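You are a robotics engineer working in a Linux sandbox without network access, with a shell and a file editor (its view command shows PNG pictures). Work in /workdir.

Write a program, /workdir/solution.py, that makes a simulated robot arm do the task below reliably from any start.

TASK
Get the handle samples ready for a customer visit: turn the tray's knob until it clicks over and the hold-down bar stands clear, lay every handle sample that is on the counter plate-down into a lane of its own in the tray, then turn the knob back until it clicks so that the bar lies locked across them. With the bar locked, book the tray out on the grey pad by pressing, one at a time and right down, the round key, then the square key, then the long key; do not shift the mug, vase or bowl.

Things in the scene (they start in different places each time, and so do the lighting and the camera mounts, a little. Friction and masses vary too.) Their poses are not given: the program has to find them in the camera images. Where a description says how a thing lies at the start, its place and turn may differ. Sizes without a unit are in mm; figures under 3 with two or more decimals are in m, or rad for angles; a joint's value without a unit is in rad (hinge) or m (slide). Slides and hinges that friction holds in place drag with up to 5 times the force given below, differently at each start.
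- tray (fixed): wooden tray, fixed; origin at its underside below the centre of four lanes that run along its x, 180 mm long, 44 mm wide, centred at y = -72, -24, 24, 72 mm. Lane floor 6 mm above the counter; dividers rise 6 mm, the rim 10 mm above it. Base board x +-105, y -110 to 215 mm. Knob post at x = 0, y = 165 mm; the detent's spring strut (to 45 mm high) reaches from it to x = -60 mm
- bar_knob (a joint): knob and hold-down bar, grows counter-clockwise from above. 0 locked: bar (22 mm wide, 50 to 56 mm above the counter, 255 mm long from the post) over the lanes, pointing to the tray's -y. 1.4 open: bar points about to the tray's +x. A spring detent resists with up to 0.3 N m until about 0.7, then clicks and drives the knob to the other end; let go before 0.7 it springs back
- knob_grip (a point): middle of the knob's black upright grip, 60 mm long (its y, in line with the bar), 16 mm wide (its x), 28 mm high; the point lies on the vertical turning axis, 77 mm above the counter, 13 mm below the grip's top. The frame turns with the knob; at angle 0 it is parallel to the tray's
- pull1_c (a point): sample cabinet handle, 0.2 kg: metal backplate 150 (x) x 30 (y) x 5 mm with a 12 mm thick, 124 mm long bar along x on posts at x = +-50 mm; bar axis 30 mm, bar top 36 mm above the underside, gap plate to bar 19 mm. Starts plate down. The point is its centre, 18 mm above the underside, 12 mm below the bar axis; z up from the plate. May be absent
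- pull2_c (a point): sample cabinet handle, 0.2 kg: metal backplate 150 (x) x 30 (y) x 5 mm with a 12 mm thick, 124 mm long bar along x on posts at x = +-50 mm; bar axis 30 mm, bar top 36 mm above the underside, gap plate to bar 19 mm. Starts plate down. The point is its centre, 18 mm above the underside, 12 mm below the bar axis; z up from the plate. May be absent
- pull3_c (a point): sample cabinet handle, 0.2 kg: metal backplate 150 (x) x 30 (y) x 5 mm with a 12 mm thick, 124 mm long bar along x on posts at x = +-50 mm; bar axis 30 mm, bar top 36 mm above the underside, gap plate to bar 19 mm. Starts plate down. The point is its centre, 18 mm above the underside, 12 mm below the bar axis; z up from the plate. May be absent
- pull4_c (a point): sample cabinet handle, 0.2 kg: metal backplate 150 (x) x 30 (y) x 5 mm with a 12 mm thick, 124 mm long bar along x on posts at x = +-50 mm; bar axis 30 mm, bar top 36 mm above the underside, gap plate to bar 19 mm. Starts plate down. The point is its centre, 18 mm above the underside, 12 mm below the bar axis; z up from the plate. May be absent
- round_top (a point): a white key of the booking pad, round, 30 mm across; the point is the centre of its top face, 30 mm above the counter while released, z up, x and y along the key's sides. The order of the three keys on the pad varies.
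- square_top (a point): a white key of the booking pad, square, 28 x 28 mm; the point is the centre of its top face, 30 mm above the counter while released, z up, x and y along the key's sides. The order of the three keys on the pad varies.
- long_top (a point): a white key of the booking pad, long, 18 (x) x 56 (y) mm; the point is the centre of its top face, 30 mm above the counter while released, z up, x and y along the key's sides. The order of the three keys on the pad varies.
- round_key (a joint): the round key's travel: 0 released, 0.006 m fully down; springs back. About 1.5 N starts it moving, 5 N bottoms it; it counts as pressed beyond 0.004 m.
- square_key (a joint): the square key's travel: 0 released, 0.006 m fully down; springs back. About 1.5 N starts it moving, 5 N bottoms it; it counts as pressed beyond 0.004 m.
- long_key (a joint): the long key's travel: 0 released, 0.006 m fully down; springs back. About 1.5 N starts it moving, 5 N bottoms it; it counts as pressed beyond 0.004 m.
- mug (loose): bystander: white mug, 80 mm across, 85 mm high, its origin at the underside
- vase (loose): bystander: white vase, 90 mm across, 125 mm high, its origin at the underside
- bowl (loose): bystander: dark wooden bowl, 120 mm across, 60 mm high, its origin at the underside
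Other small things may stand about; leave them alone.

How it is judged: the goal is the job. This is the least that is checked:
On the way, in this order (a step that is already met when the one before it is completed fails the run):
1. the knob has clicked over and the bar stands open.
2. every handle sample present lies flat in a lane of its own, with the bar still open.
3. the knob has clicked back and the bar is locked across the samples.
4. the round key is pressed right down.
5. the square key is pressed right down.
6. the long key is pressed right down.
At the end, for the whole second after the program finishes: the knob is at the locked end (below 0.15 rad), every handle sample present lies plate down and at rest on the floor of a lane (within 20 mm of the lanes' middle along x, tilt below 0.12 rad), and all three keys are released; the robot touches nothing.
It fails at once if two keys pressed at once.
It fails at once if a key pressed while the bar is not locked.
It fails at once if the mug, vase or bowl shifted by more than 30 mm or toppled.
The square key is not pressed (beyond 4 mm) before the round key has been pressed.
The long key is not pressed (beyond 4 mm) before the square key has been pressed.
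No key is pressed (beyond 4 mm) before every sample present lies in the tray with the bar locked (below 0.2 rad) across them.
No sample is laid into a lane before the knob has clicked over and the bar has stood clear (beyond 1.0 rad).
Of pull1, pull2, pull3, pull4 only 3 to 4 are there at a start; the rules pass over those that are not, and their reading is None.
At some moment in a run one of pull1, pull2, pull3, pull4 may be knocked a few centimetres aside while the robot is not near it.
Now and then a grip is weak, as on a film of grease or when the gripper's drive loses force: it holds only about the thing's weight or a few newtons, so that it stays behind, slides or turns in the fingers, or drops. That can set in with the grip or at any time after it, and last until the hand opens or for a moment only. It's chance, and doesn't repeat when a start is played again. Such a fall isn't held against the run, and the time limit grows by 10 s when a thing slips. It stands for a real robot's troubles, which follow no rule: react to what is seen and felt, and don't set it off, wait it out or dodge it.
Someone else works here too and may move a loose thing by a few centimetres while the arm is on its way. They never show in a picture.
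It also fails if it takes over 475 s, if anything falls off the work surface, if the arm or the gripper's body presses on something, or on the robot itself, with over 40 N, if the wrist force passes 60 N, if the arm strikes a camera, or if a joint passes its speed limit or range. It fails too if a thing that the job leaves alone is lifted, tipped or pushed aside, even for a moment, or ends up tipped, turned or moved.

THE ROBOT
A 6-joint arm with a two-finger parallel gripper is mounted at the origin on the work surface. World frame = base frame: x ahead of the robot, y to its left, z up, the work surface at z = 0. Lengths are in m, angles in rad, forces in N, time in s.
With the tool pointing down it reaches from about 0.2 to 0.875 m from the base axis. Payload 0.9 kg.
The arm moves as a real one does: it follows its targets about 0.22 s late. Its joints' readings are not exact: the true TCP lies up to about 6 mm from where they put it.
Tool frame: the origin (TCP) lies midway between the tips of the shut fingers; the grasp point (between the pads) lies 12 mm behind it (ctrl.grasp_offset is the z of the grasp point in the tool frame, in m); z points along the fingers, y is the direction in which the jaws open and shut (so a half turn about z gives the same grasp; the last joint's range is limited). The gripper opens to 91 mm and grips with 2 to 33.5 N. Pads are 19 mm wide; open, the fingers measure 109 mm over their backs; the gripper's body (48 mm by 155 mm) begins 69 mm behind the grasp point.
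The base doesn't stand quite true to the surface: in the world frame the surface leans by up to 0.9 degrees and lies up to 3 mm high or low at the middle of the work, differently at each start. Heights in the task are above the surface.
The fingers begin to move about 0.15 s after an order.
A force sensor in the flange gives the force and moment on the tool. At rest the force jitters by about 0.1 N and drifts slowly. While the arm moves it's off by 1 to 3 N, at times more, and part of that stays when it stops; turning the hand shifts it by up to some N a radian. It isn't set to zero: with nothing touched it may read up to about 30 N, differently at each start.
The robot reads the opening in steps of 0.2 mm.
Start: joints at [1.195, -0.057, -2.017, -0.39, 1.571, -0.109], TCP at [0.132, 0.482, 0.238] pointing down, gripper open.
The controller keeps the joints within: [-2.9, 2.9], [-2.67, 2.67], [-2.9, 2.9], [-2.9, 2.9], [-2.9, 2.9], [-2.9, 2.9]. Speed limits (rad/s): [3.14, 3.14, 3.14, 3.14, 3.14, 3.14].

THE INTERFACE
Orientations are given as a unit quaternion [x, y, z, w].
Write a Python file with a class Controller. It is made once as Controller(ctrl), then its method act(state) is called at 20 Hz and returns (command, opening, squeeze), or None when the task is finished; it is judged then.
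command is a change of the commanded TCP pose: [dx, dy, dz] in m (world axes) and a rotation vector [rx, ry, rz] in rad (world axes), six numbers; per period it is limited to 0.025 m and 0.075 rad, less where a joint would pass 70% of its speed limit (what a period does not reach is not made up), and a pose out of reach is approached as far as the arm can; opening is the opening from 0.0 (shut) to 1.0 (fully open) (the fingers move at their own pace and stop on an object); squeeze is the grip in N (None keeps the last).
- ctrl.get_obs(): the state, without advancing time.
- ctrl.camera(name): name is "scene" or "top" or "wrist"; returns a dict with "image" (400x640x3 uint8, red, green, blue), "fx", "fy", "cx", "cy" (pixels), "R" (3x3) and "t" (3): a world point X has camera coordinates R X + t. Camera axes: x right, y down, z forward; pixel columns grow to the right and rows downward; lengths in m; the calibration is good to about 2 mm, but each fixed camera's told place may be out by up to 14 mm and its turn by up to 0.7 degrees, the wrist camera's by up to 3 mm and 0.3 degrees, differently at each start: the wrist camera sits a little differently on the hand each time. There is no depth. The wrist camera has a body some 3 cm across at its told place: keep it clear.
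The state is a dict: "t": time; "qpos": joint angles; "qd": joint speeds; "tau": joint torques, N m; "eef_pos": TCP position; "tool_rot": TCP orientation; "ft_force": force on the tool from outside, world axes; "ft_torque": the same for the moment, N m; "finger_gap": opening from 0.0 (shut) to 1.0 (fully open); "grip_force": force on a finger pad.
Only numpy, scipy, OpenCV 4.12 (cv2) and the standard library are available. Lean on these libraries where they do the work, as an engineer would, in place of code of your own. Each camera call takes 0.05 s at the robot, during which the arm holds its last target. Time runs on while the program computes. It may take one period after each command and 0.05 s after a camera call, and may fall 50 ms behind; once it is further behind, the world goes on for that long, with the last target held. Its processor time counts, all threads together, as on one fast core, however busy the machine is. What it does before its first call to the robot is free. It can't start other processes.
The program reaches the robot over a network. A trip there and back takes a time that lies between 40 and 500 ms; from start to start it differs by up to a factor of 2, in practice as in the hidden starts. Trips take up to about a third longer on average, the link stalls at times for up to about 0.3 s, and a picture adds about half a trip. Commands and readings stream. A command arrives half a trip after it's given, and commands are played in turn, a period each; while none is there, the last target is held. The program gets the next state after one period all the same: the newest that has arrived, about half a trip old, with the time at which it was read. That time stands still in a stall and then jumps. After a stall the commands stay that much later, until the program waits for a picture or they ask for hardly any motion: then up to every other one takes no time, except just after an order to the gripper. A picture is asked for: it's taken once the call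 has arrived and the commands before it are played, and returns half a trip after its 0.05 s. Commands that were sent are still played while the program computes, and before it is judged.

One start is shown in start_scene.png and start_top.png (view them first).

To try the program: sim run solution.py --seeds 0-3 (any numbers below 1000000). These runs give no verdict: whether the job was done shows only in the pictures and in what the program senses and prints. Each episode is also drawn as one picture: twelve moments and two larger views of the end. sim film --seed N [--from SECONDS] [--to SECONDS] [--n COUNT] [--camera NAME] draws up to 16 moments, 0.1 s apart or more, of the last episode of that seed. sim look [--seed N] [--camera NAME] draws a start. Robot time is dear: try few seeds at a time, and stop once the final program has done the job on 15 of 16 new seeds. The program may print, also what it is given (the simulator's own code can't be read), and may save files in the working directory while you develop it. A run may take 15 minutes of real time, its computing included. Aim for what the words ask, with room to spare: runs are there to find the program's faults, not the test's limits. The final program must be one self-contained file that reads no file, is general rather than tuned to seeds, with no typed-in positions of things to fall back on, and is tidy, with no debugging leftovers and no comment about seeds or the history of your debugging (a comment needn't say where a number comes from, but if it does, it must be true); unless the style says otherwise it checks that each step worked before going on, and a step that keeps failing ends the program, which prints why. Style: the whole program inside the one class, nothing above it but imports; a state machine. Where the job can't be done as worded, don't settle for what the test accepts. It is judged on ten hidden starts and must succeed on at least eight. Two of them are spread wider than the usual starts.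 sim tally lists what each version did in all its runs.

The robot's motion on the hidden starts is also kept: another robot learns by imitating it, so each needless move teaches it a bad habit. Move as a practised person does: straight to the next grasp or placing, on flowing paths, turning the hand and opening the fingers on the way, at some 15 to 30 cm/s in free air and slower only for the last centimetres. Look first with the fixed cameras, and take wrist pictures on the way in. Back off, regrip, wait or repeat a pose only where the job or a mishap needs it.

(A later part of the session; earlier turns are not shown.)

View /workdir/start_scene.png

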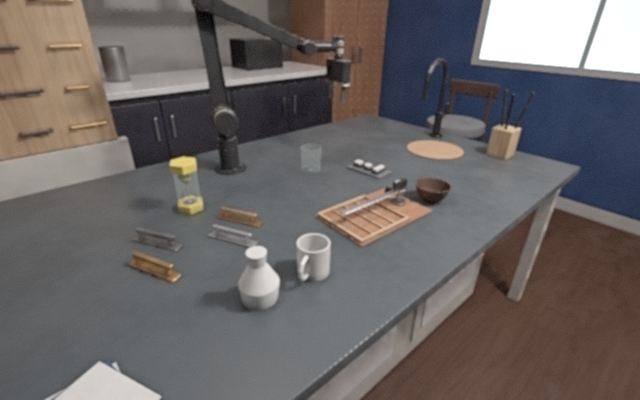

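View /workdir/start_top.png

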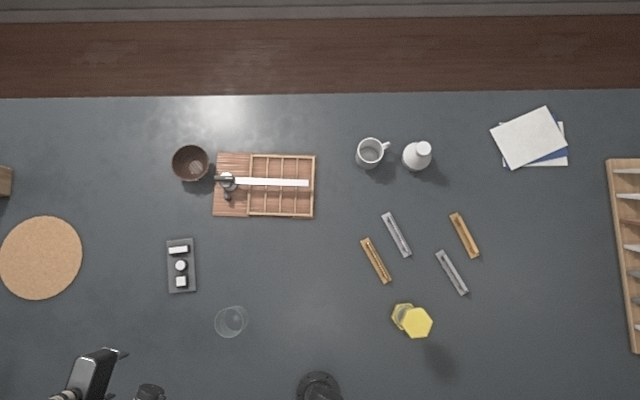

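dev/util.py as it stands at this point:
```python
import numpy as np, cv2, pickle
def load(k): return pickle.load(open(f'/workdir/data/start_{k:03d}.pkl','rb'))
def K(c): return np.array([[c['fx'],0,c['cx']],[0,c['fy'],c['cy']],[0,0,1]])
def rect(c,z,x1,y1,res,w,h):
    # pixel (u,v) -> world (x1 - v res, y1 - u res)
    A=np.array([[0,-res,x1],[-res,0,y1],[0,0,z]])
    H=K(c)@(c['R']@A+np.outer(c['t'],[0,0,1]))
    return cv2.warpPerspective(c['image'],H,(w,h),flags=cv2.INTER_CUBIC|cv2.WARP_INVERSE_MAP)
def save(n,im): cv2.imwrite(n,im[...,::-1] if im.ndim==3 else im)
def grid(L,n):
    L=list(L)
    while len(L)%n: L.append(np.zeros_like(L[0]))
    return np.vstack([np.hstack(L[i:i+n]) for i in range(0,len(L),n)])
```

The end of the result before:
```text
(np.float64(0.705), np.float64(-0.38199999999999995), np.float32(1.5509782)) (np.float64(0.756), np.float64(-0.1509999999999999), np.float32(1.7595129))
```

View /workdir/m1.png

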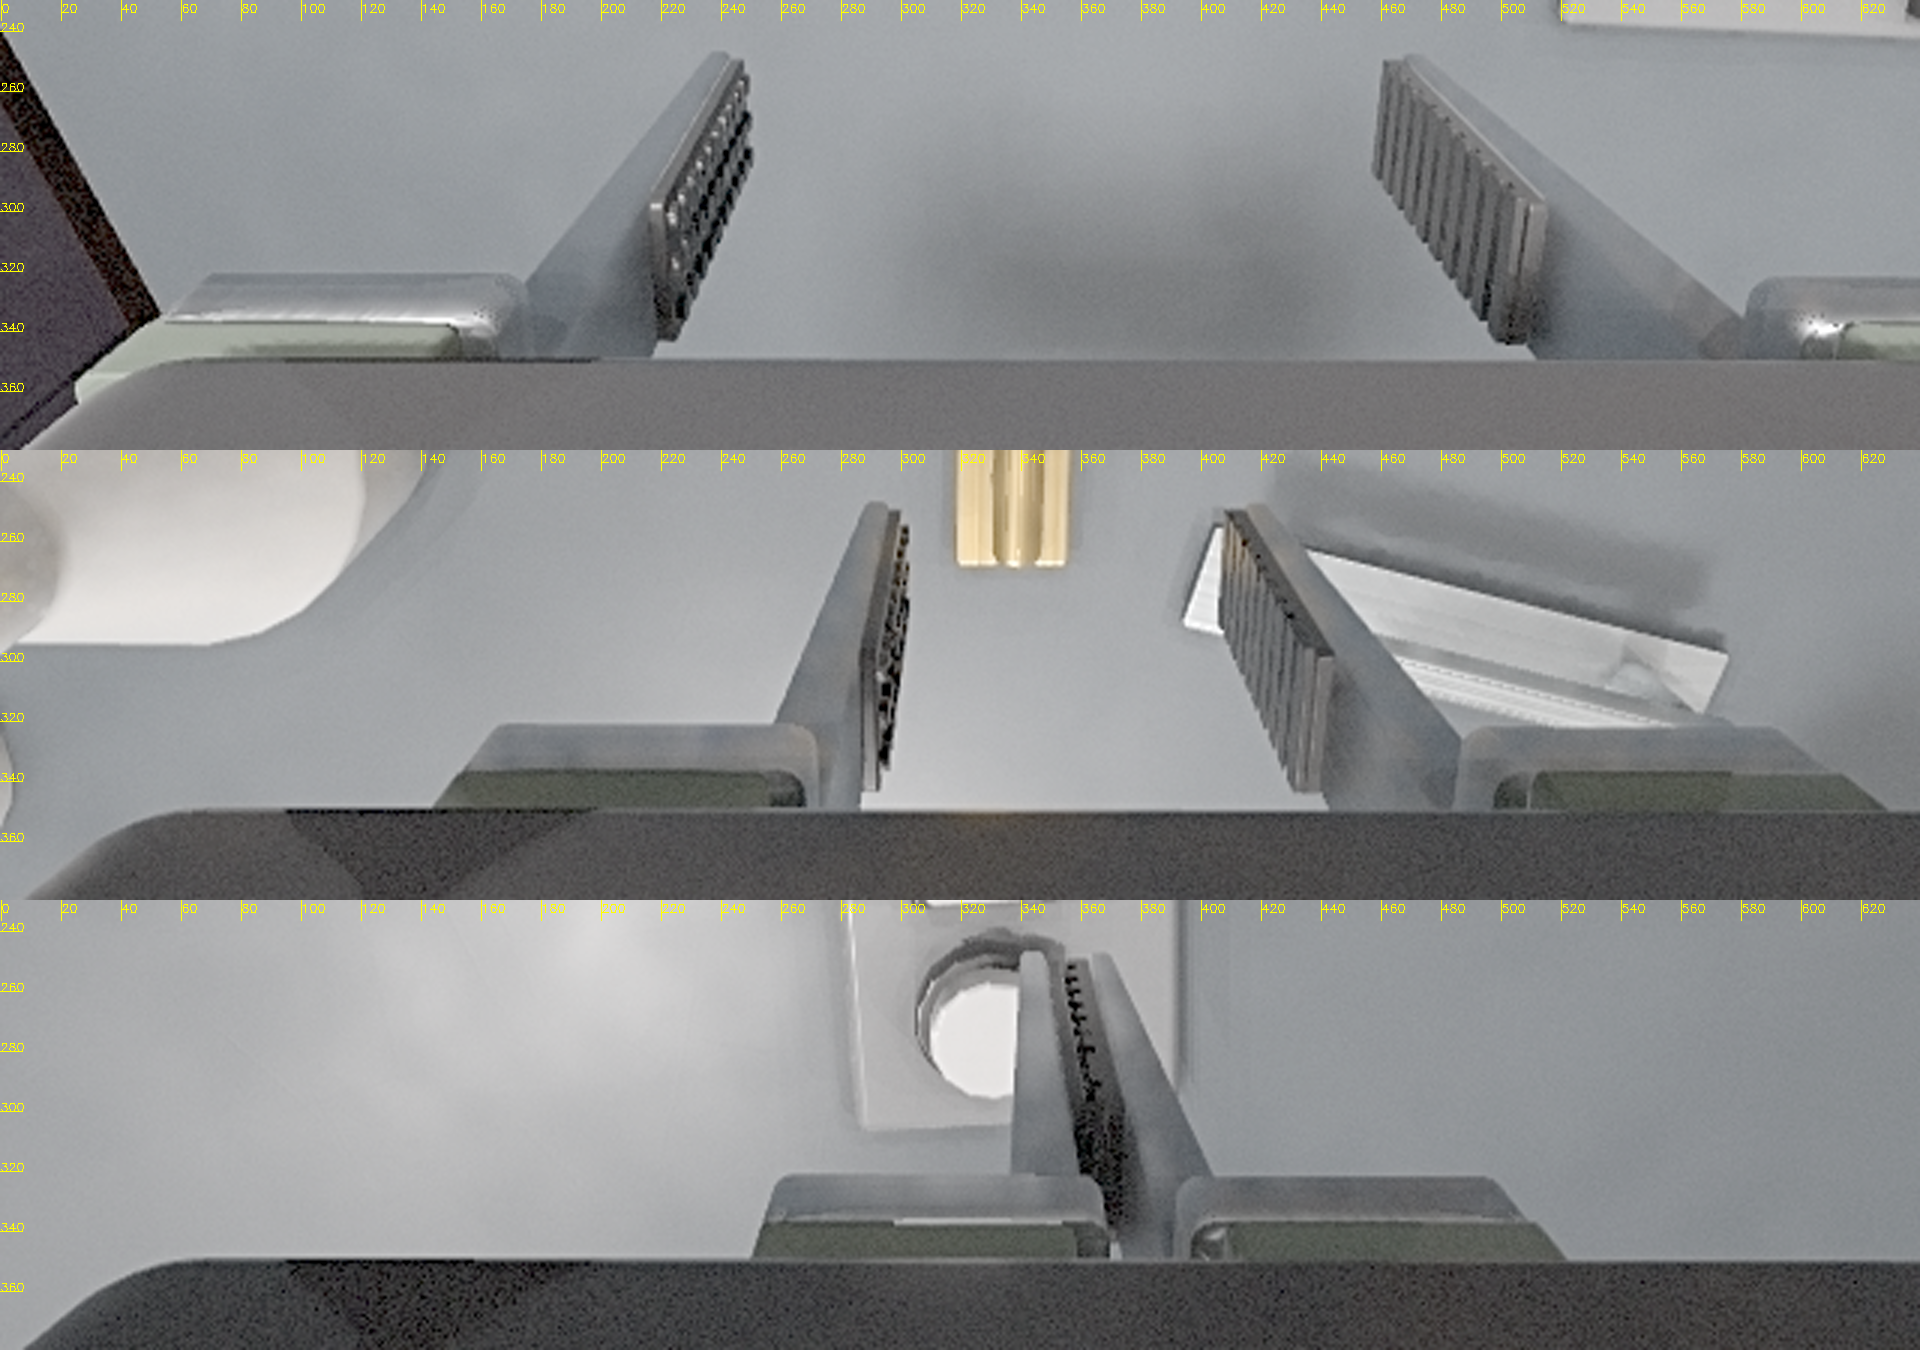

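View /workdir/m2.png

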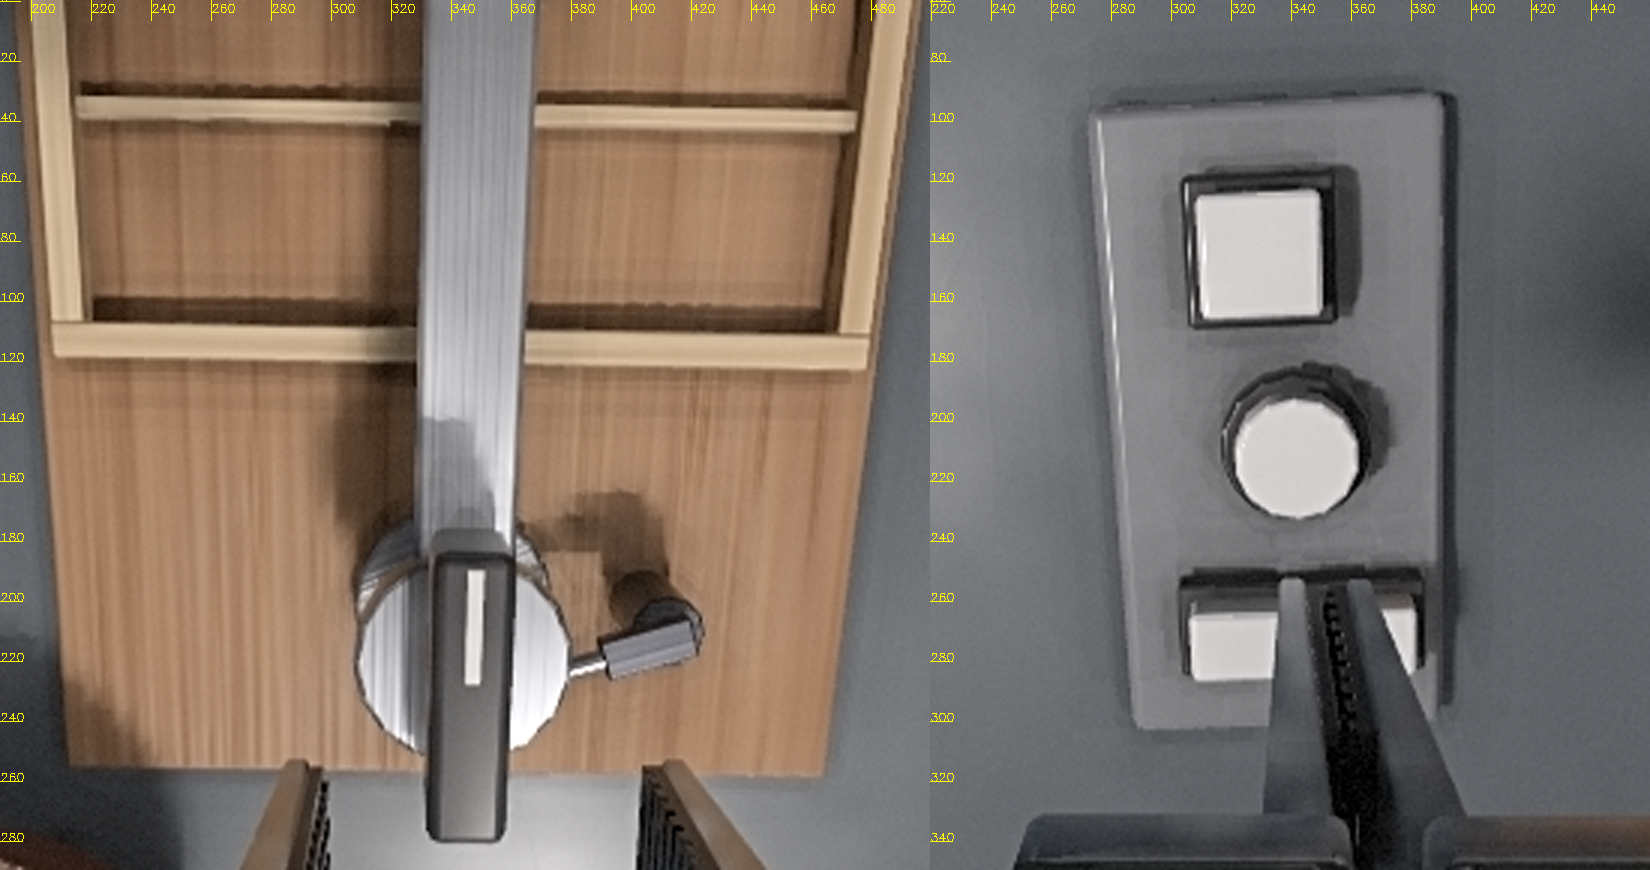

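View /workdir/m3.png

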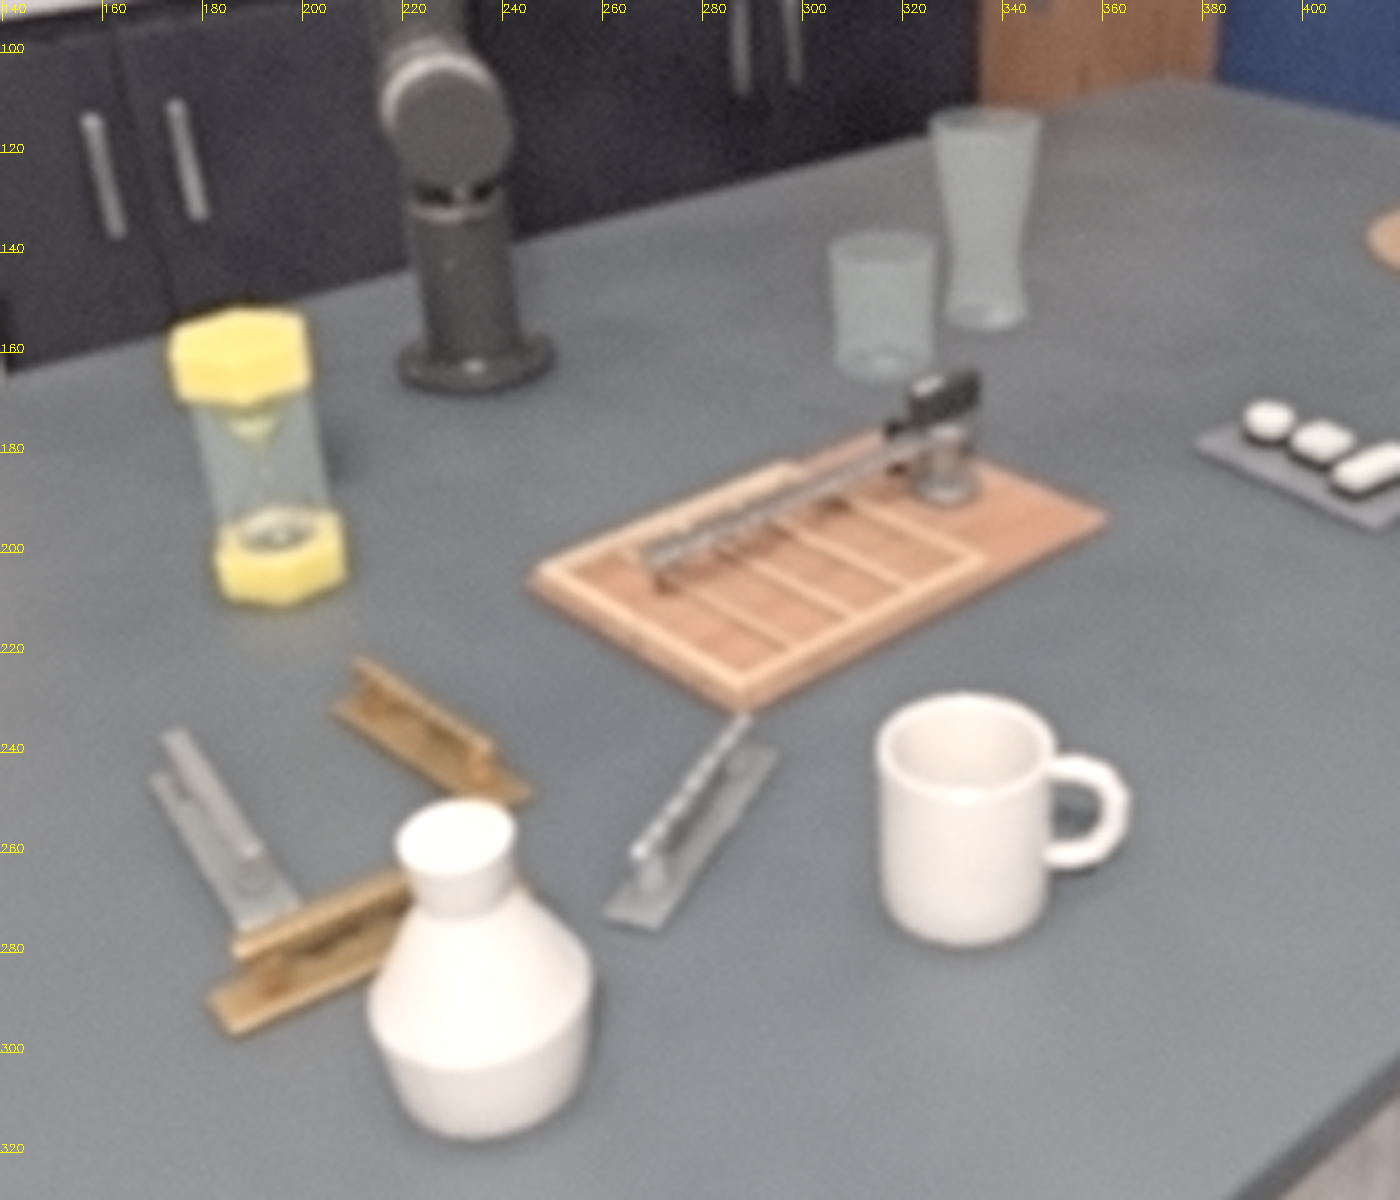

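```bash
cd /workdir/dev; cat > fing.py <<'E'
from util import *
from scipy.spatial.transform import Rotation as Ro
from scipy.optimize import least_squares
import glob
np.set_printoptions(precision=2,suppress=True,linewidth=170)
c=load(38)['scene'];C=-c['R'].T@c['t']
def ray(u,v): return c['R'].T@np.array([(u-c['cx'])/c['fx'],(v-c['cy'])/c['fy'],1])
for n,b,t in(('tall',(337,153),(336.5,114)),('tumbler',(316,162.5),(316,139.5)),('hourglass',(196,206),(187,157)),('vase',(235,304),(231,258))):
    r=ray(*b);B=C-r*C[2]/r[2];r=ray(*t);s=np.linalg.norm((B-C)[:2])/np.linalg.norm(r[:2]);print(n,B*1e3,(C+s*r)*1e3)
d=load(5);Rt=Ro.from_quat(d['st']['tool_rot']).as_matrix();w=d['wrist']
Rc=Rt.T@w['R'].T;Cc=np.array([.069,-.0117,-.1492])
def proj(P,q):
    X=(P-Cc-q[:3])@(Ro.from_rotvec(q[3:]).as_matrix()@Rc);return X[:,:2]/X[:,2:]*w['fx']+[w['cx'],w['cy']]
def bp(u,v,ax,val):
    r=Rc@np.array([(u-w['cx'])/w['fx'],(v-w['cy'])/w['fy'],1]);return (Cc+r*(val-Cc[ax])/r[ax])*1e3
for p in((236,249),(176,324),(474,250),(582,337),(243,251),(217,300),(465,251),(515,300)):print(p,bp(*p,0,.0105))
for p in((458,287),(498,343),(250,283),(226,343),(461,252),(249,257)):print(p,bp(*p,1,np.sign(p[0]-350)*.0455))
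for p in((70,322),(168,322),(590,323)):print(p,bp(*p,2,-.0706))
print(bp(50,345,0,.0194),bp(300,351,0,.024))
E
python3 fing.py
```

```text
tall [215.27 356.35   0.  ] [213.63 354.67 168.07]
tumbler [227.75 226.15   0.  ] [229.5  228.19  97.13]
hourglass [ 216.58 -280.73    0.  ] [ 218.58 -274.91  169.42]
vase [ 677.96 -403.14    0.  ] [ 681.62 -394.33  124.22]
(236, 249) [ 10.5  -50.06  -0.31]
(176, 324) [ 10.5  -53.58 -57.38]
(474, 250) [10.5  51.45 -1.55]
(582, 337) [ 10.5   56.01 -63.53]
(243, 251) [ 10.5  -46.57  -2.61]
(217, 300) [ 10.5  -45.89 -43.96]
(465, 251) [10.5  47.21 -2.69]
(515, 300) [ 10.5   47.94 -44.02]
(458, 287) [-5.82 45.5  -3.45]
(498, 343) [ -6.41  45.5  -42.08]
(250, 283) [ -6.78 -45.5    2.3 ]
(226, 343) [ -8.16 -45.5  -39.56]
(461, 252) [10.11 45.5  -2.84]
(249, 257) [  5.29 -45.5    3.33]
(70, 322) [ 19.47 -72.86 -70.6 ]
(168, 322) [ 19.47 -49.41 -70.6 ]
(590, 323) [ 19.16  51.64 -70.6 ]
[ 19.4  -71.35 -79.4 ] [ 24.   -16.59 -87.76]
```

```bash
cd /workdir/dev; cat > fing2.py <<'E'
from util import *
from scipy.spatial.transform import Rotation as Ro
from scipy.optimize import least_squares
import glob,itertools
np.set_printoptions(precision=2,suppress=True,linewidth=170)
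d=load(5);Rt=Ro.from_quat(d['st']['tool_rot']).as_matrix();w=d['wrist']
Rc=Rt.T@w['R'].T;Cc=np.array([.069,-.0117,-.1492])
def proj(P,q):
    X=(P-Cc-q[:3])@(Ro.from_rotvec(q[3:]).as_matrix()@Rc);return X[:,:2]/X[:,2:]*w['fx']+[w['cx'],w['cy']]
def model(g,h):
    b0,b1,xc,xb,xp,xt=g;S=[]
    for s in(-1,1):
        S+=[((10.5,s*(h+b0),-5),(10.5,s*(h+b1),-52),14),((xc,s*(h+7),-70.6),(xc,s*(h+22),-70.6),8),
            ((xp,s*h,-6),(xp,s*h,-36),8),((xt,s*(h+1.5),0),(xt,s*(h+4.5),0),3)]
    S+=[((xb,-30,-87),(xb,30,-87),14)]
    P=np.vstack([np.linspace(a,b,n) for a,b,n in S])/1e3;T=np.vstack([np.tile(np.subtract(b,a)/np.linalg.norm(np.subtract(b,a)),(n,1)) for a,b,n in S])
    return P,T,np.concatenate([[i]*s[2] for i,s in enumerate(S)])
def grads(im):
    f=cv2.GaussianBlur(im.astype(np.float32),(0,0),.7);return cv2.Sobel(f,-1,1,0,scale=1/8),cv2.Sobel(f,-1,0,1,scale=1/8)
def prof(G,P,T,q,s):
    uv=proj(P,q);t=proj(P+T*1e-3,q)-uv;n=np.c_[-t[:,1],t[:,0]]/np.linalg.norm(t,axis=1)[:,None]
    m=(uv[:,None]+n[:,None]*s[:,None]).astype(np.float32)
    g=cv2.remap(G[0],m,None,1)*n[:,None,:1]+cv2.remap(G[1],m,None,1)*n[:,None,1:]
    return uv,n,np.sqrt((g**2).mean(2))
def meas(G,P,T,q,r):
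    s=np.arange(-r,r+.01,.25);uv,n,a=prof(G,P,T,q,s);i=(a*np.exp(-.5*(s/r)**2)).argmax(1);st=a[np.arange(len(a)),i]
    return uv+n*s[i,None],n,st**2/(st**2+9)*((i>0)&(i<len(s)-1))
sig=np.array([.002]*3+[.003]*3)
def fit(G,g,h):
    P,T,_=model(g,h);s=np.arange(-30,30.1,1.);uv,n,a=prof(G,P,T,np.zeros(6),s);a=a*a/(a*a+9)
    Q=np.array(list(itertools.product(*[np.arange(-4,4.1,.5)*1e-3]*3)))
    J=np.stack([((proj(P,np.eye(6)[i]*1e-3)-uv)*n).sum(1)*1e3 for i in range(3)])
    sc=a[np.arange(len(P)),np.clip(np.rint(Q@J+30).astype(int),0,60)].mean(1);q=np.r_[Q[sc.argmax()],0,0,0]
    for r in(3,2,2):
        m,n,wt=meas(G,P,T,q,r)
        q=least_squares(lambda q:np.r_[((proj(P,q)-m)*n).sum(1)*wt,q/sig*.5],q,loss='soft_l1',f_scale=.5,x_scale=sig).x
    return q,(m,n,wt)
D=[(grads(load(k)['wrist']['image']),45.5,load(k)['wrist']['image']) for k in range(40)]
for f in sorted(glob.glob('../data/p1_*')):
    for t,c,st,p,y,op in pickle.load(open(f,'rb'))[2]:
        if t in('knob','h','pad','tray'):D.append((grads(c['image']),45.5*op,c['image']))
g=np.array([5.5,9,19.4,24,-7,10.5])
for it in range(4):
    F=[fit(G,g,h) for G,h,_ in D];Q=np.array([f[0] for f in F])
    print(g,'mean',Q[:40].mean(0)*1e3,'sd',Q[:40].std(0)*1e3)
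    mu=Q[:40].mean(0)
    g=least_squares(lambda g:np.concatenate([((proj(model(g,h)[0],q-mu)-m)*n).sum(1)*wt for (q,(m,n,wt)),(_,h,_) in zip(F[:40],D)]),g,loss='soft_l1',f_scale=.5).x
print(Q*1e3)
R=np.array([((proj(model(g,h)[0],q)-m)*n).sum(1) for (q,(m,n,wt)),(_,h,_) in zip(F[:40],D)]);I=model(g,45)[2]
print([(round(np.median(R[:,I==i]),2),round(R[:,I==i].std(),2)) for i in range(9)])
L=[]
for k in(1,2,3,4,6,7,41,46):
    im=cv2.resize(D[k][2][230:385],None,fx=1.5,fy=1.5)
    for p in proj(model(g,D[k][1])[0],Q[k]):cv2.circle(im,(int((p[0]+.5)*1.5),int((p[1]-230+.5)*1.5)),1,(255,0,0),-1)
    L.append(im)
save('../m1.png',grid(L,2))
E
python3 fing2.py
```

View /workdir/m1.png

```text
[ 5.5  9.  19.4 24.  -7.  10.5] mean [ 2.62 -0.73  2.25 -4.39 -6.66 -4.04] sd [1.27 1.07 1.23 2.2  2.03 2.02]
[ 3.98  6.74 16.11 20.21 -9.48  7.86] mean [-0.11  0.08  0.09 -1.05  0.39 -1.61] sd [1.21 1.   1.25 1.74 1.59 1.92]
[ 4.    6.81 16.13 20.2  -9.45  7.69] mean [ 0.05  0.08 -0.   -0.98 -0.44 -1.51] sd [1.2  1.01 1.25 1.79 1.55 1.92]
[ 3.99  6.81 16.13 20.2  -9.43  7.62] mean [ 0.06  0.08 -0.   -1.02 -0.62 -1.53] sd [1.2  1.01 1.25 1.84 1.57 1.91]
[[ 1.21 -1.09  0.47 -3.32  0.91  1.47]
 [ 0.71  2.04  0.09 -1.4   1.18  0.78]
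 [ 1.85 -0.13 -0.64  0.89 -0.11 -2.82]
 [-0.47  0.11  0.8  -1.4   0.15  0.4 ]
 [-0.87  0.14 -2.88 -1.04  0.28  1.9 ]
 [-2.04 -0.66 -1.95  0.43 -1.71 -2.44]
 [-0.18 -0.82  1.74 -1.49 -0.2   0.81]
 [-0.2   0.99  0.13 -1.26 -0.2   1.16]
 [ 0.34  1.04  0.42  0.65  0.07 -4.12]
 [ 0.15 -1.06  0.55  0.28 -2.72 -0.51]
 [ 1.3   1.62 -1.75 -2.85  0.4  -0.22]
 [ 1.88 -0.37 -1.17  2.39  0.41 -1.37]
 [-0.98  0.04  1.46 -2.14 -2.45 -1.79]
 [-0.05 -1.1   1.42  0.77 -2.51 -2.06]
 [ 0.95 -0.83  0.5  -3.2  -0.73 -0.91]
 [-0.88  2.42  1.2  -1.95  0.71 -2.08]
 [ 0.98  0.42  1.39 -0.51  1.46 -3.48]
 [-1.9   0.5   1.48  1.17 -0.33 -4.05]
 [ 1.25 -0.43  1.96  0.08  0.73 -3.29]
 [ 0.57  1.15  0.15 -1.47 -1.95 -5.91]
 [-0.63 -0.1   0.62 -1.03  1.25 -0.56]
 [-1.15  0.31  0.49  1.96 -1.08 -1.49]
 [ 0.79 -0.23 -0.9  -1.59 -1.13  0.18]
 [ 0.18 -0.23  2.12 -0.09  0.67 -2.99]
 [-2.19  1.99 -1.51 -3.09 -2.48 -0.11]
 [ 1.13  1.37  0.29 -4.83 -1.68 -0.67]
 [ 1.67  0.38  0.47 -1.56  2.01 -3.5 ]
 [-0.28 -1.47 -1.15  1.15 -2.18 -1.89]
 [-0.87  1.09 -1.19 -0.91 -6.38 -3.14]
 [ 1.04 -0.78  1.59 -6.23  0.25 -0.25]
 [ 1.35 -0.13 -0.98 -2.86 -0.81 -0.16]
 [-1.72 -1.87 -0.12  2.98 -0.91 -5.02]
 [-0.4   0.28  0.83 -0.91 -0.91 -3.49]
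 [-2.65 -0.15 -0.89 -0.77 -2.08 -3.36]
 [ 1.27  1.21  0.28 -0.49  1.03 -1.89]
 [ 1.47 -0.65 -2.24 -3.44 -0.01  1.97]
 [-0.29 -0.99 -1.34 -1.61 -3.08 -0.02]
 [ 0.65  0.73 -2.   -0.17 -1.05 -2.59]
 [ 1.   -0.52  0.67 -0.48  0.02 -3.32]
 [-1.49 -1.22 -0.51 -1.5   0.38 -0.4 ]
 [-3.8   2.58  0.5  -1.48  0.59  2.12]
 [-4.23  2.72  0.57  1.76  4.    1.57]
 [-3.59  2.92  0.14  1.45  0.87  3.8 ]
 [-3.9   2.78  0.59  0.57  0.74  3.13]
 [-4.53  3.    0.94  1.2   4.44  2.63]
 [-2.92  0.34 -0.44 -4.16 -0.62  3.1 ]
 [-3.67  0.17  0.26  3.77  0.39 -1.15]
 [-3.53  0.26  0.17  4.77 -0.23 -0.43]
 [-3.48  0.1   0.11  3.8  -0.19 -0.62]
 [-3.53 -0.16 -0.12  3.1   0.99 -1.32]
 [-3.65  0.23  0.18  3.96  0.48 -0.35]
 [-1.4  -2.59 -2.   -0.84 -5.05  1.77]
 [-1.04  1.75  0.07  3.83  1.31  1.12]
 [-1.26  1.56  0.25  3.77  2.67 -0.71]
 [-1.09  1.82  0.1   5.27  1.97 -0.  ]
 [-0.94  1.67  0.02  4.63  1.29  0.11]
 [-1.04  2.04  0.05  6.83  1.78  1.02]
 [ 0.19 -0.61 -0.81  1.72 -3.51 -0.53]]
[(np.float64(0.22), np.float64(0.22)), (np.float64(0.01), np.float64(0.17)), (np.float64(-0.75), np.float64(0.58)), (np.float64(-0.56), np.float64(0.91)), (np.float64(-0.05), np.float64(0.22)), (np.float64(0.01), np.float64(0.87)), (np.float64(0.43), np.float64(0.21)), (np.float64(-0.46), np.float64(0.71)), (np.float64(0.0), np.float64(0.28))]
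```

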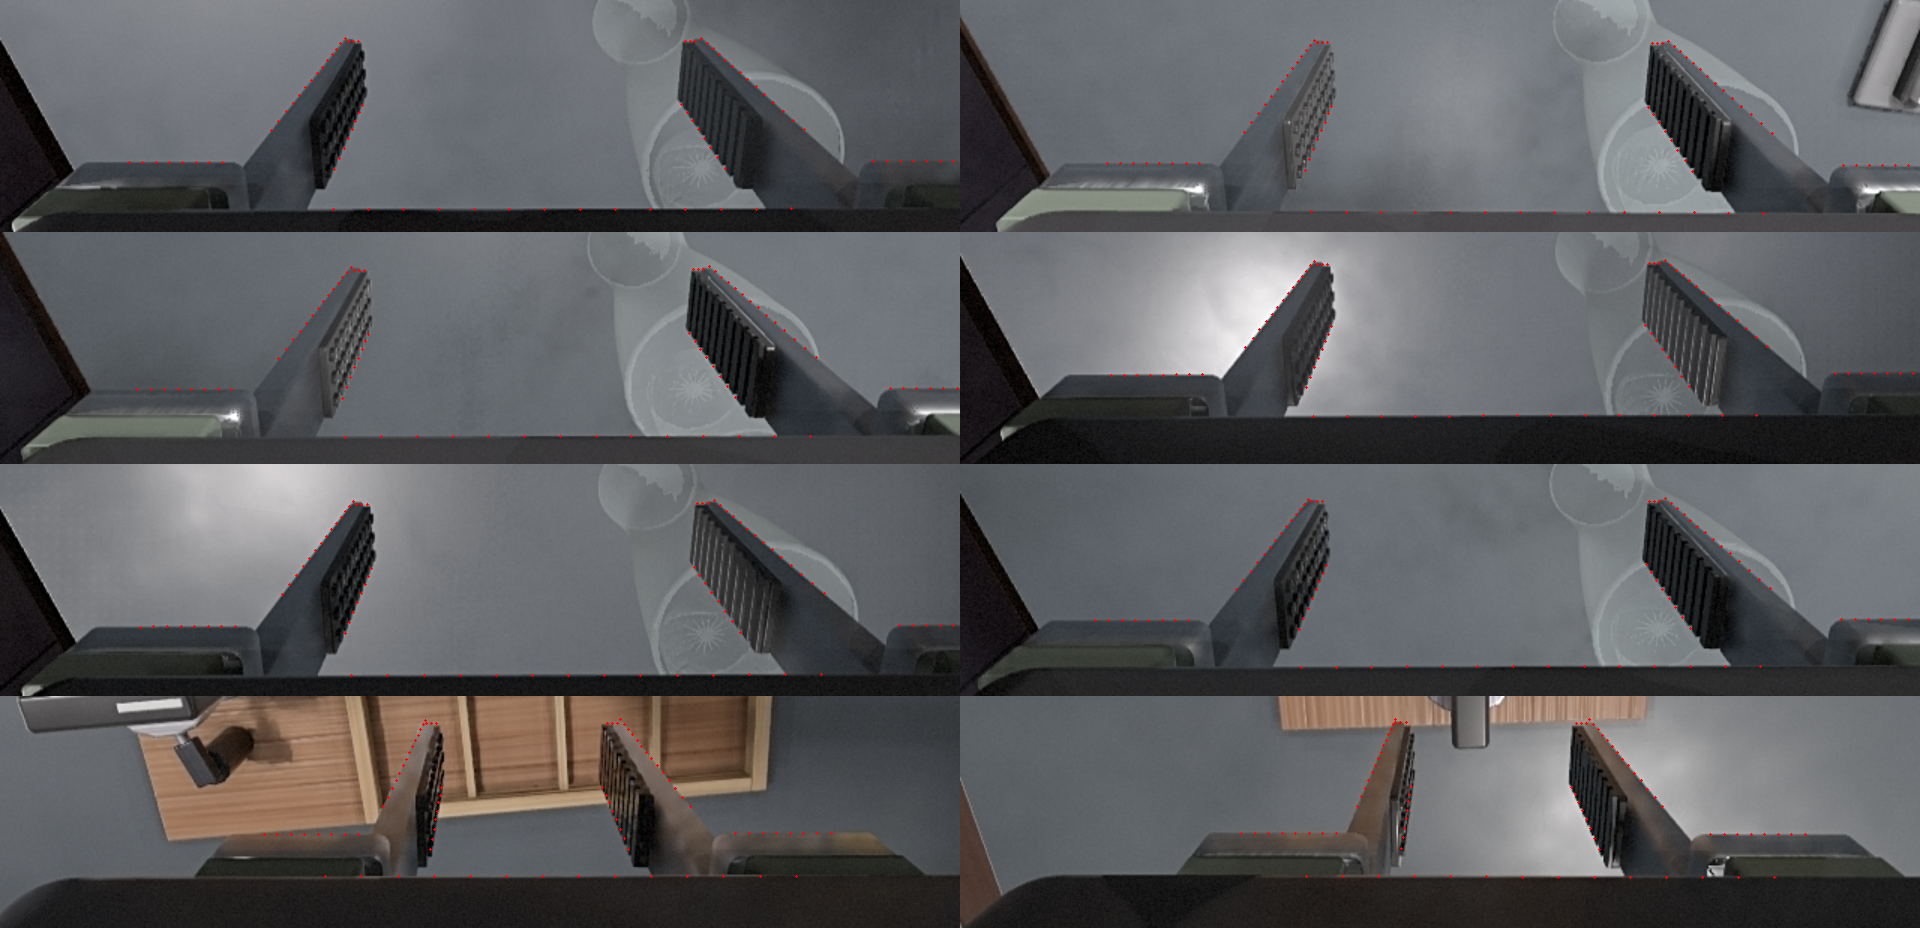

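```bash
cd /workdir/dev; python3 - <<'E'
s=open('fing2.py').read()
s=s.replace("b0,b1,xc,xb,xp,xt=g","b0,b1,xc,xb,xp,xt,x0,x1,zc=g").replace("((10.5,s*(h+b0),-5),(10.5,s*(h+b1),-52),14)","((x0,s*(h+b0),-5),(x1,s*(h+b1),-52),14)")
s=s.replace("g=np.array([5.5,9,19.4,24,-7,10.5])","g=np.array([5.3,8.7,16.1,20.2,-9.4,7.6,7.6,7.6,0])")
a=s.index("    g=least_squares(lambda g");b=s.index("print(Q*1e3)")
s=s[:a]+'''    own=list(range(40))+[24]*6+[5]*6+[37]*6;use=[i for i in range(58) if D[i][1]>0]
    from scipy.sparse import lil_matrix
    def res(x):
        g=x[:9];q=x[9:].reshape(40,6)*sig
        return np.concatenate([((proj(model(g,D[i][1])[0],q[own[i]])-F[i][1][0])*F[i][1][1]).sum(1)*F[i][1][2] for i in use]+[x[9:]*.5,[g[8]]])
    N=len(F[0][1][2]);Sp=lil_matrix((N*len(use)+241,249));Sp[:,:9]=1
    for j,i in enumerate(use):Sp[j*N:(j+1)*N,9+6*own[i]:15+6*own[i]]=1
    for j in range(240):Sp[N*len(use)+j,9+j]=1
    x=least_squares(res,np.r_[g,(Q[:40]/sig).ravel()],jac_sparsity=Sp,loss='soft_l1',f_scale=.5,max_nfev=40).x;g=x[:9]
print(g)
Q=np.c_[Q,[(Ro.from_rotvec(q[3:]).apply(np.array([0,0,.06])-Cc)+Cc+q[:3]) for q in Q]];print(Q[:40].mean(0)*1e3,Q[:40].std(0)*1e3)
print((Q*1e3)[[24,40,41,42,43,44,5,46,47,48,49,50,37,52,53,54,55,56]]);Q=Q[:,:6]
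'''+s[b+12:]
open('fing3.py','w').write(s)
E
python3 fing3.py
```

```text
[ 5.3  8.7 16.1 20.2 -9.4  7.6  7.6  7.6  0. ] mean [-1.37 -0.52  1.57 -3.98  1.83 -2.84] sd [1.27 1.04 1.22 2.52 1.66 2.01]
[ 5.04  8.04 15.7  19.67 -9.03  7.46  9.2   9.03  0.  ] mean [-0.3  -0.32 -0.47 -2.37  1.37 -2.26] sd [1.25 1.08 1.26 1.85 1.52 1.99]
[ 5.22  8.33 15.66 19.63 -9.01  7.26  9.24  8.83  0.  ] mean [-0.15 -0.36 -0.7  -2.42  1.28 -2.25] sd [1.26 1.07 1.26 1.83 1.45 2.  ]
[ 5.3   8.36 15.73 19.72 -9.05  7.17  9.2   8.8   0.  ] mean [-0.07 -0.36 -0.61 -2.31  0.6  -2.19] sd [1.26 1.07 1.26 1.9  1.57 1.92]
[ 5.33  8.35 15.75 19.73 -9.05  7.15  9.19  8.8   0.  ]
[-0.07 -0.36 -0.61 -2.31  0.6  -2.19  0.08  0.28 59.41] [1.26 1.07 1.26 1.9  1.57 1.92 1.37 1.19 1.29]
[[-2.42  1.59 -2.06 -4.99 -0.96 -0.81 -2.61  2.7  57.82]
 [-2.58  1.81 -1.35 -4.08 -3.15  0.65 -3.25  2.62 58.38]
 [-3.21  2.31 -1.12 -0.5   1.47  2.16 -2.93  2.26 58.97]
 [-2.5   2.   -1.69 -2.26 -1.81  0.72 -2.89  2.43 58.16]
 [-3.02  1.91 -1.15 -2.6  -0.67  0.64 -3.16  2.41 58.78]
 [-3.17  2.11 -0.98 -2.22 -0.44  0.48 -3.27  2.54 58.96]
 [-2.16 -1.17 -2.59 -1.33 -0.68 -3.81 -2.25 -0.62 57.35]
 [-2.38 -1.04 -1.74 -0.9  -3.32 -3.98 -3.03 -0.58 58.02]
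 [-2.23 -0.81 -1.76  1.05 -4.39 -3.12 -3.11 -0.82 57.95]
 [-2.39 -1.02 -1.77 -0.32 -2.77 -3.46 -2.92 -0.71 58.03]
 [-2.45 -1.03 -1.91  0.2  -1.97 -4.1  -2.81 -0.79 57.95]
 [-2.44 -0.93 -1.81 -0.22 -2.5  -3.76 -2.92 -0.63 58.02]
 [ 0.63  0.49 -2.64 -0.48 -0.52 -2.59  0.55  0.77 57.32]
 [ 0.22  0.78 -1.82  0.95 -1.49 -2.08 -0.07  0.72 58.09]
 [ 0.17  0.65 -1.79  0.7  -1.18 -3.07 -0.04  0.72 58.13]
 [ 0.23  0.77 -1.77  1.15 -2.01 -2.3  -0.16  0.69 58.1 ]
 [ 0.48  0.64 -1.89  0.83 -3.28 -2.87 -0.18  0.67 57.89]
 [ 0.19  0.93 -1.76  2.14 -1.67 -1.46 -0.14  0.58 58.15]]
[(np.float64(0.25), np.float64(0.19)), (np.float64(0.05), np.float64(0.17)), (np.float64(-0.51), np.float64(0.48)), (np.float64(0.06), np.float64(0.94)), (np.float64(0.16), np.float64(0.18)), (np.float64(-0.06), np.float64(0.89)), (np.float64(-0.23), np.float64(0.22)), (np.float64(-0.13), np.float64(0.68)), (np.float64(-0.06), np.float64(0.26))]
```

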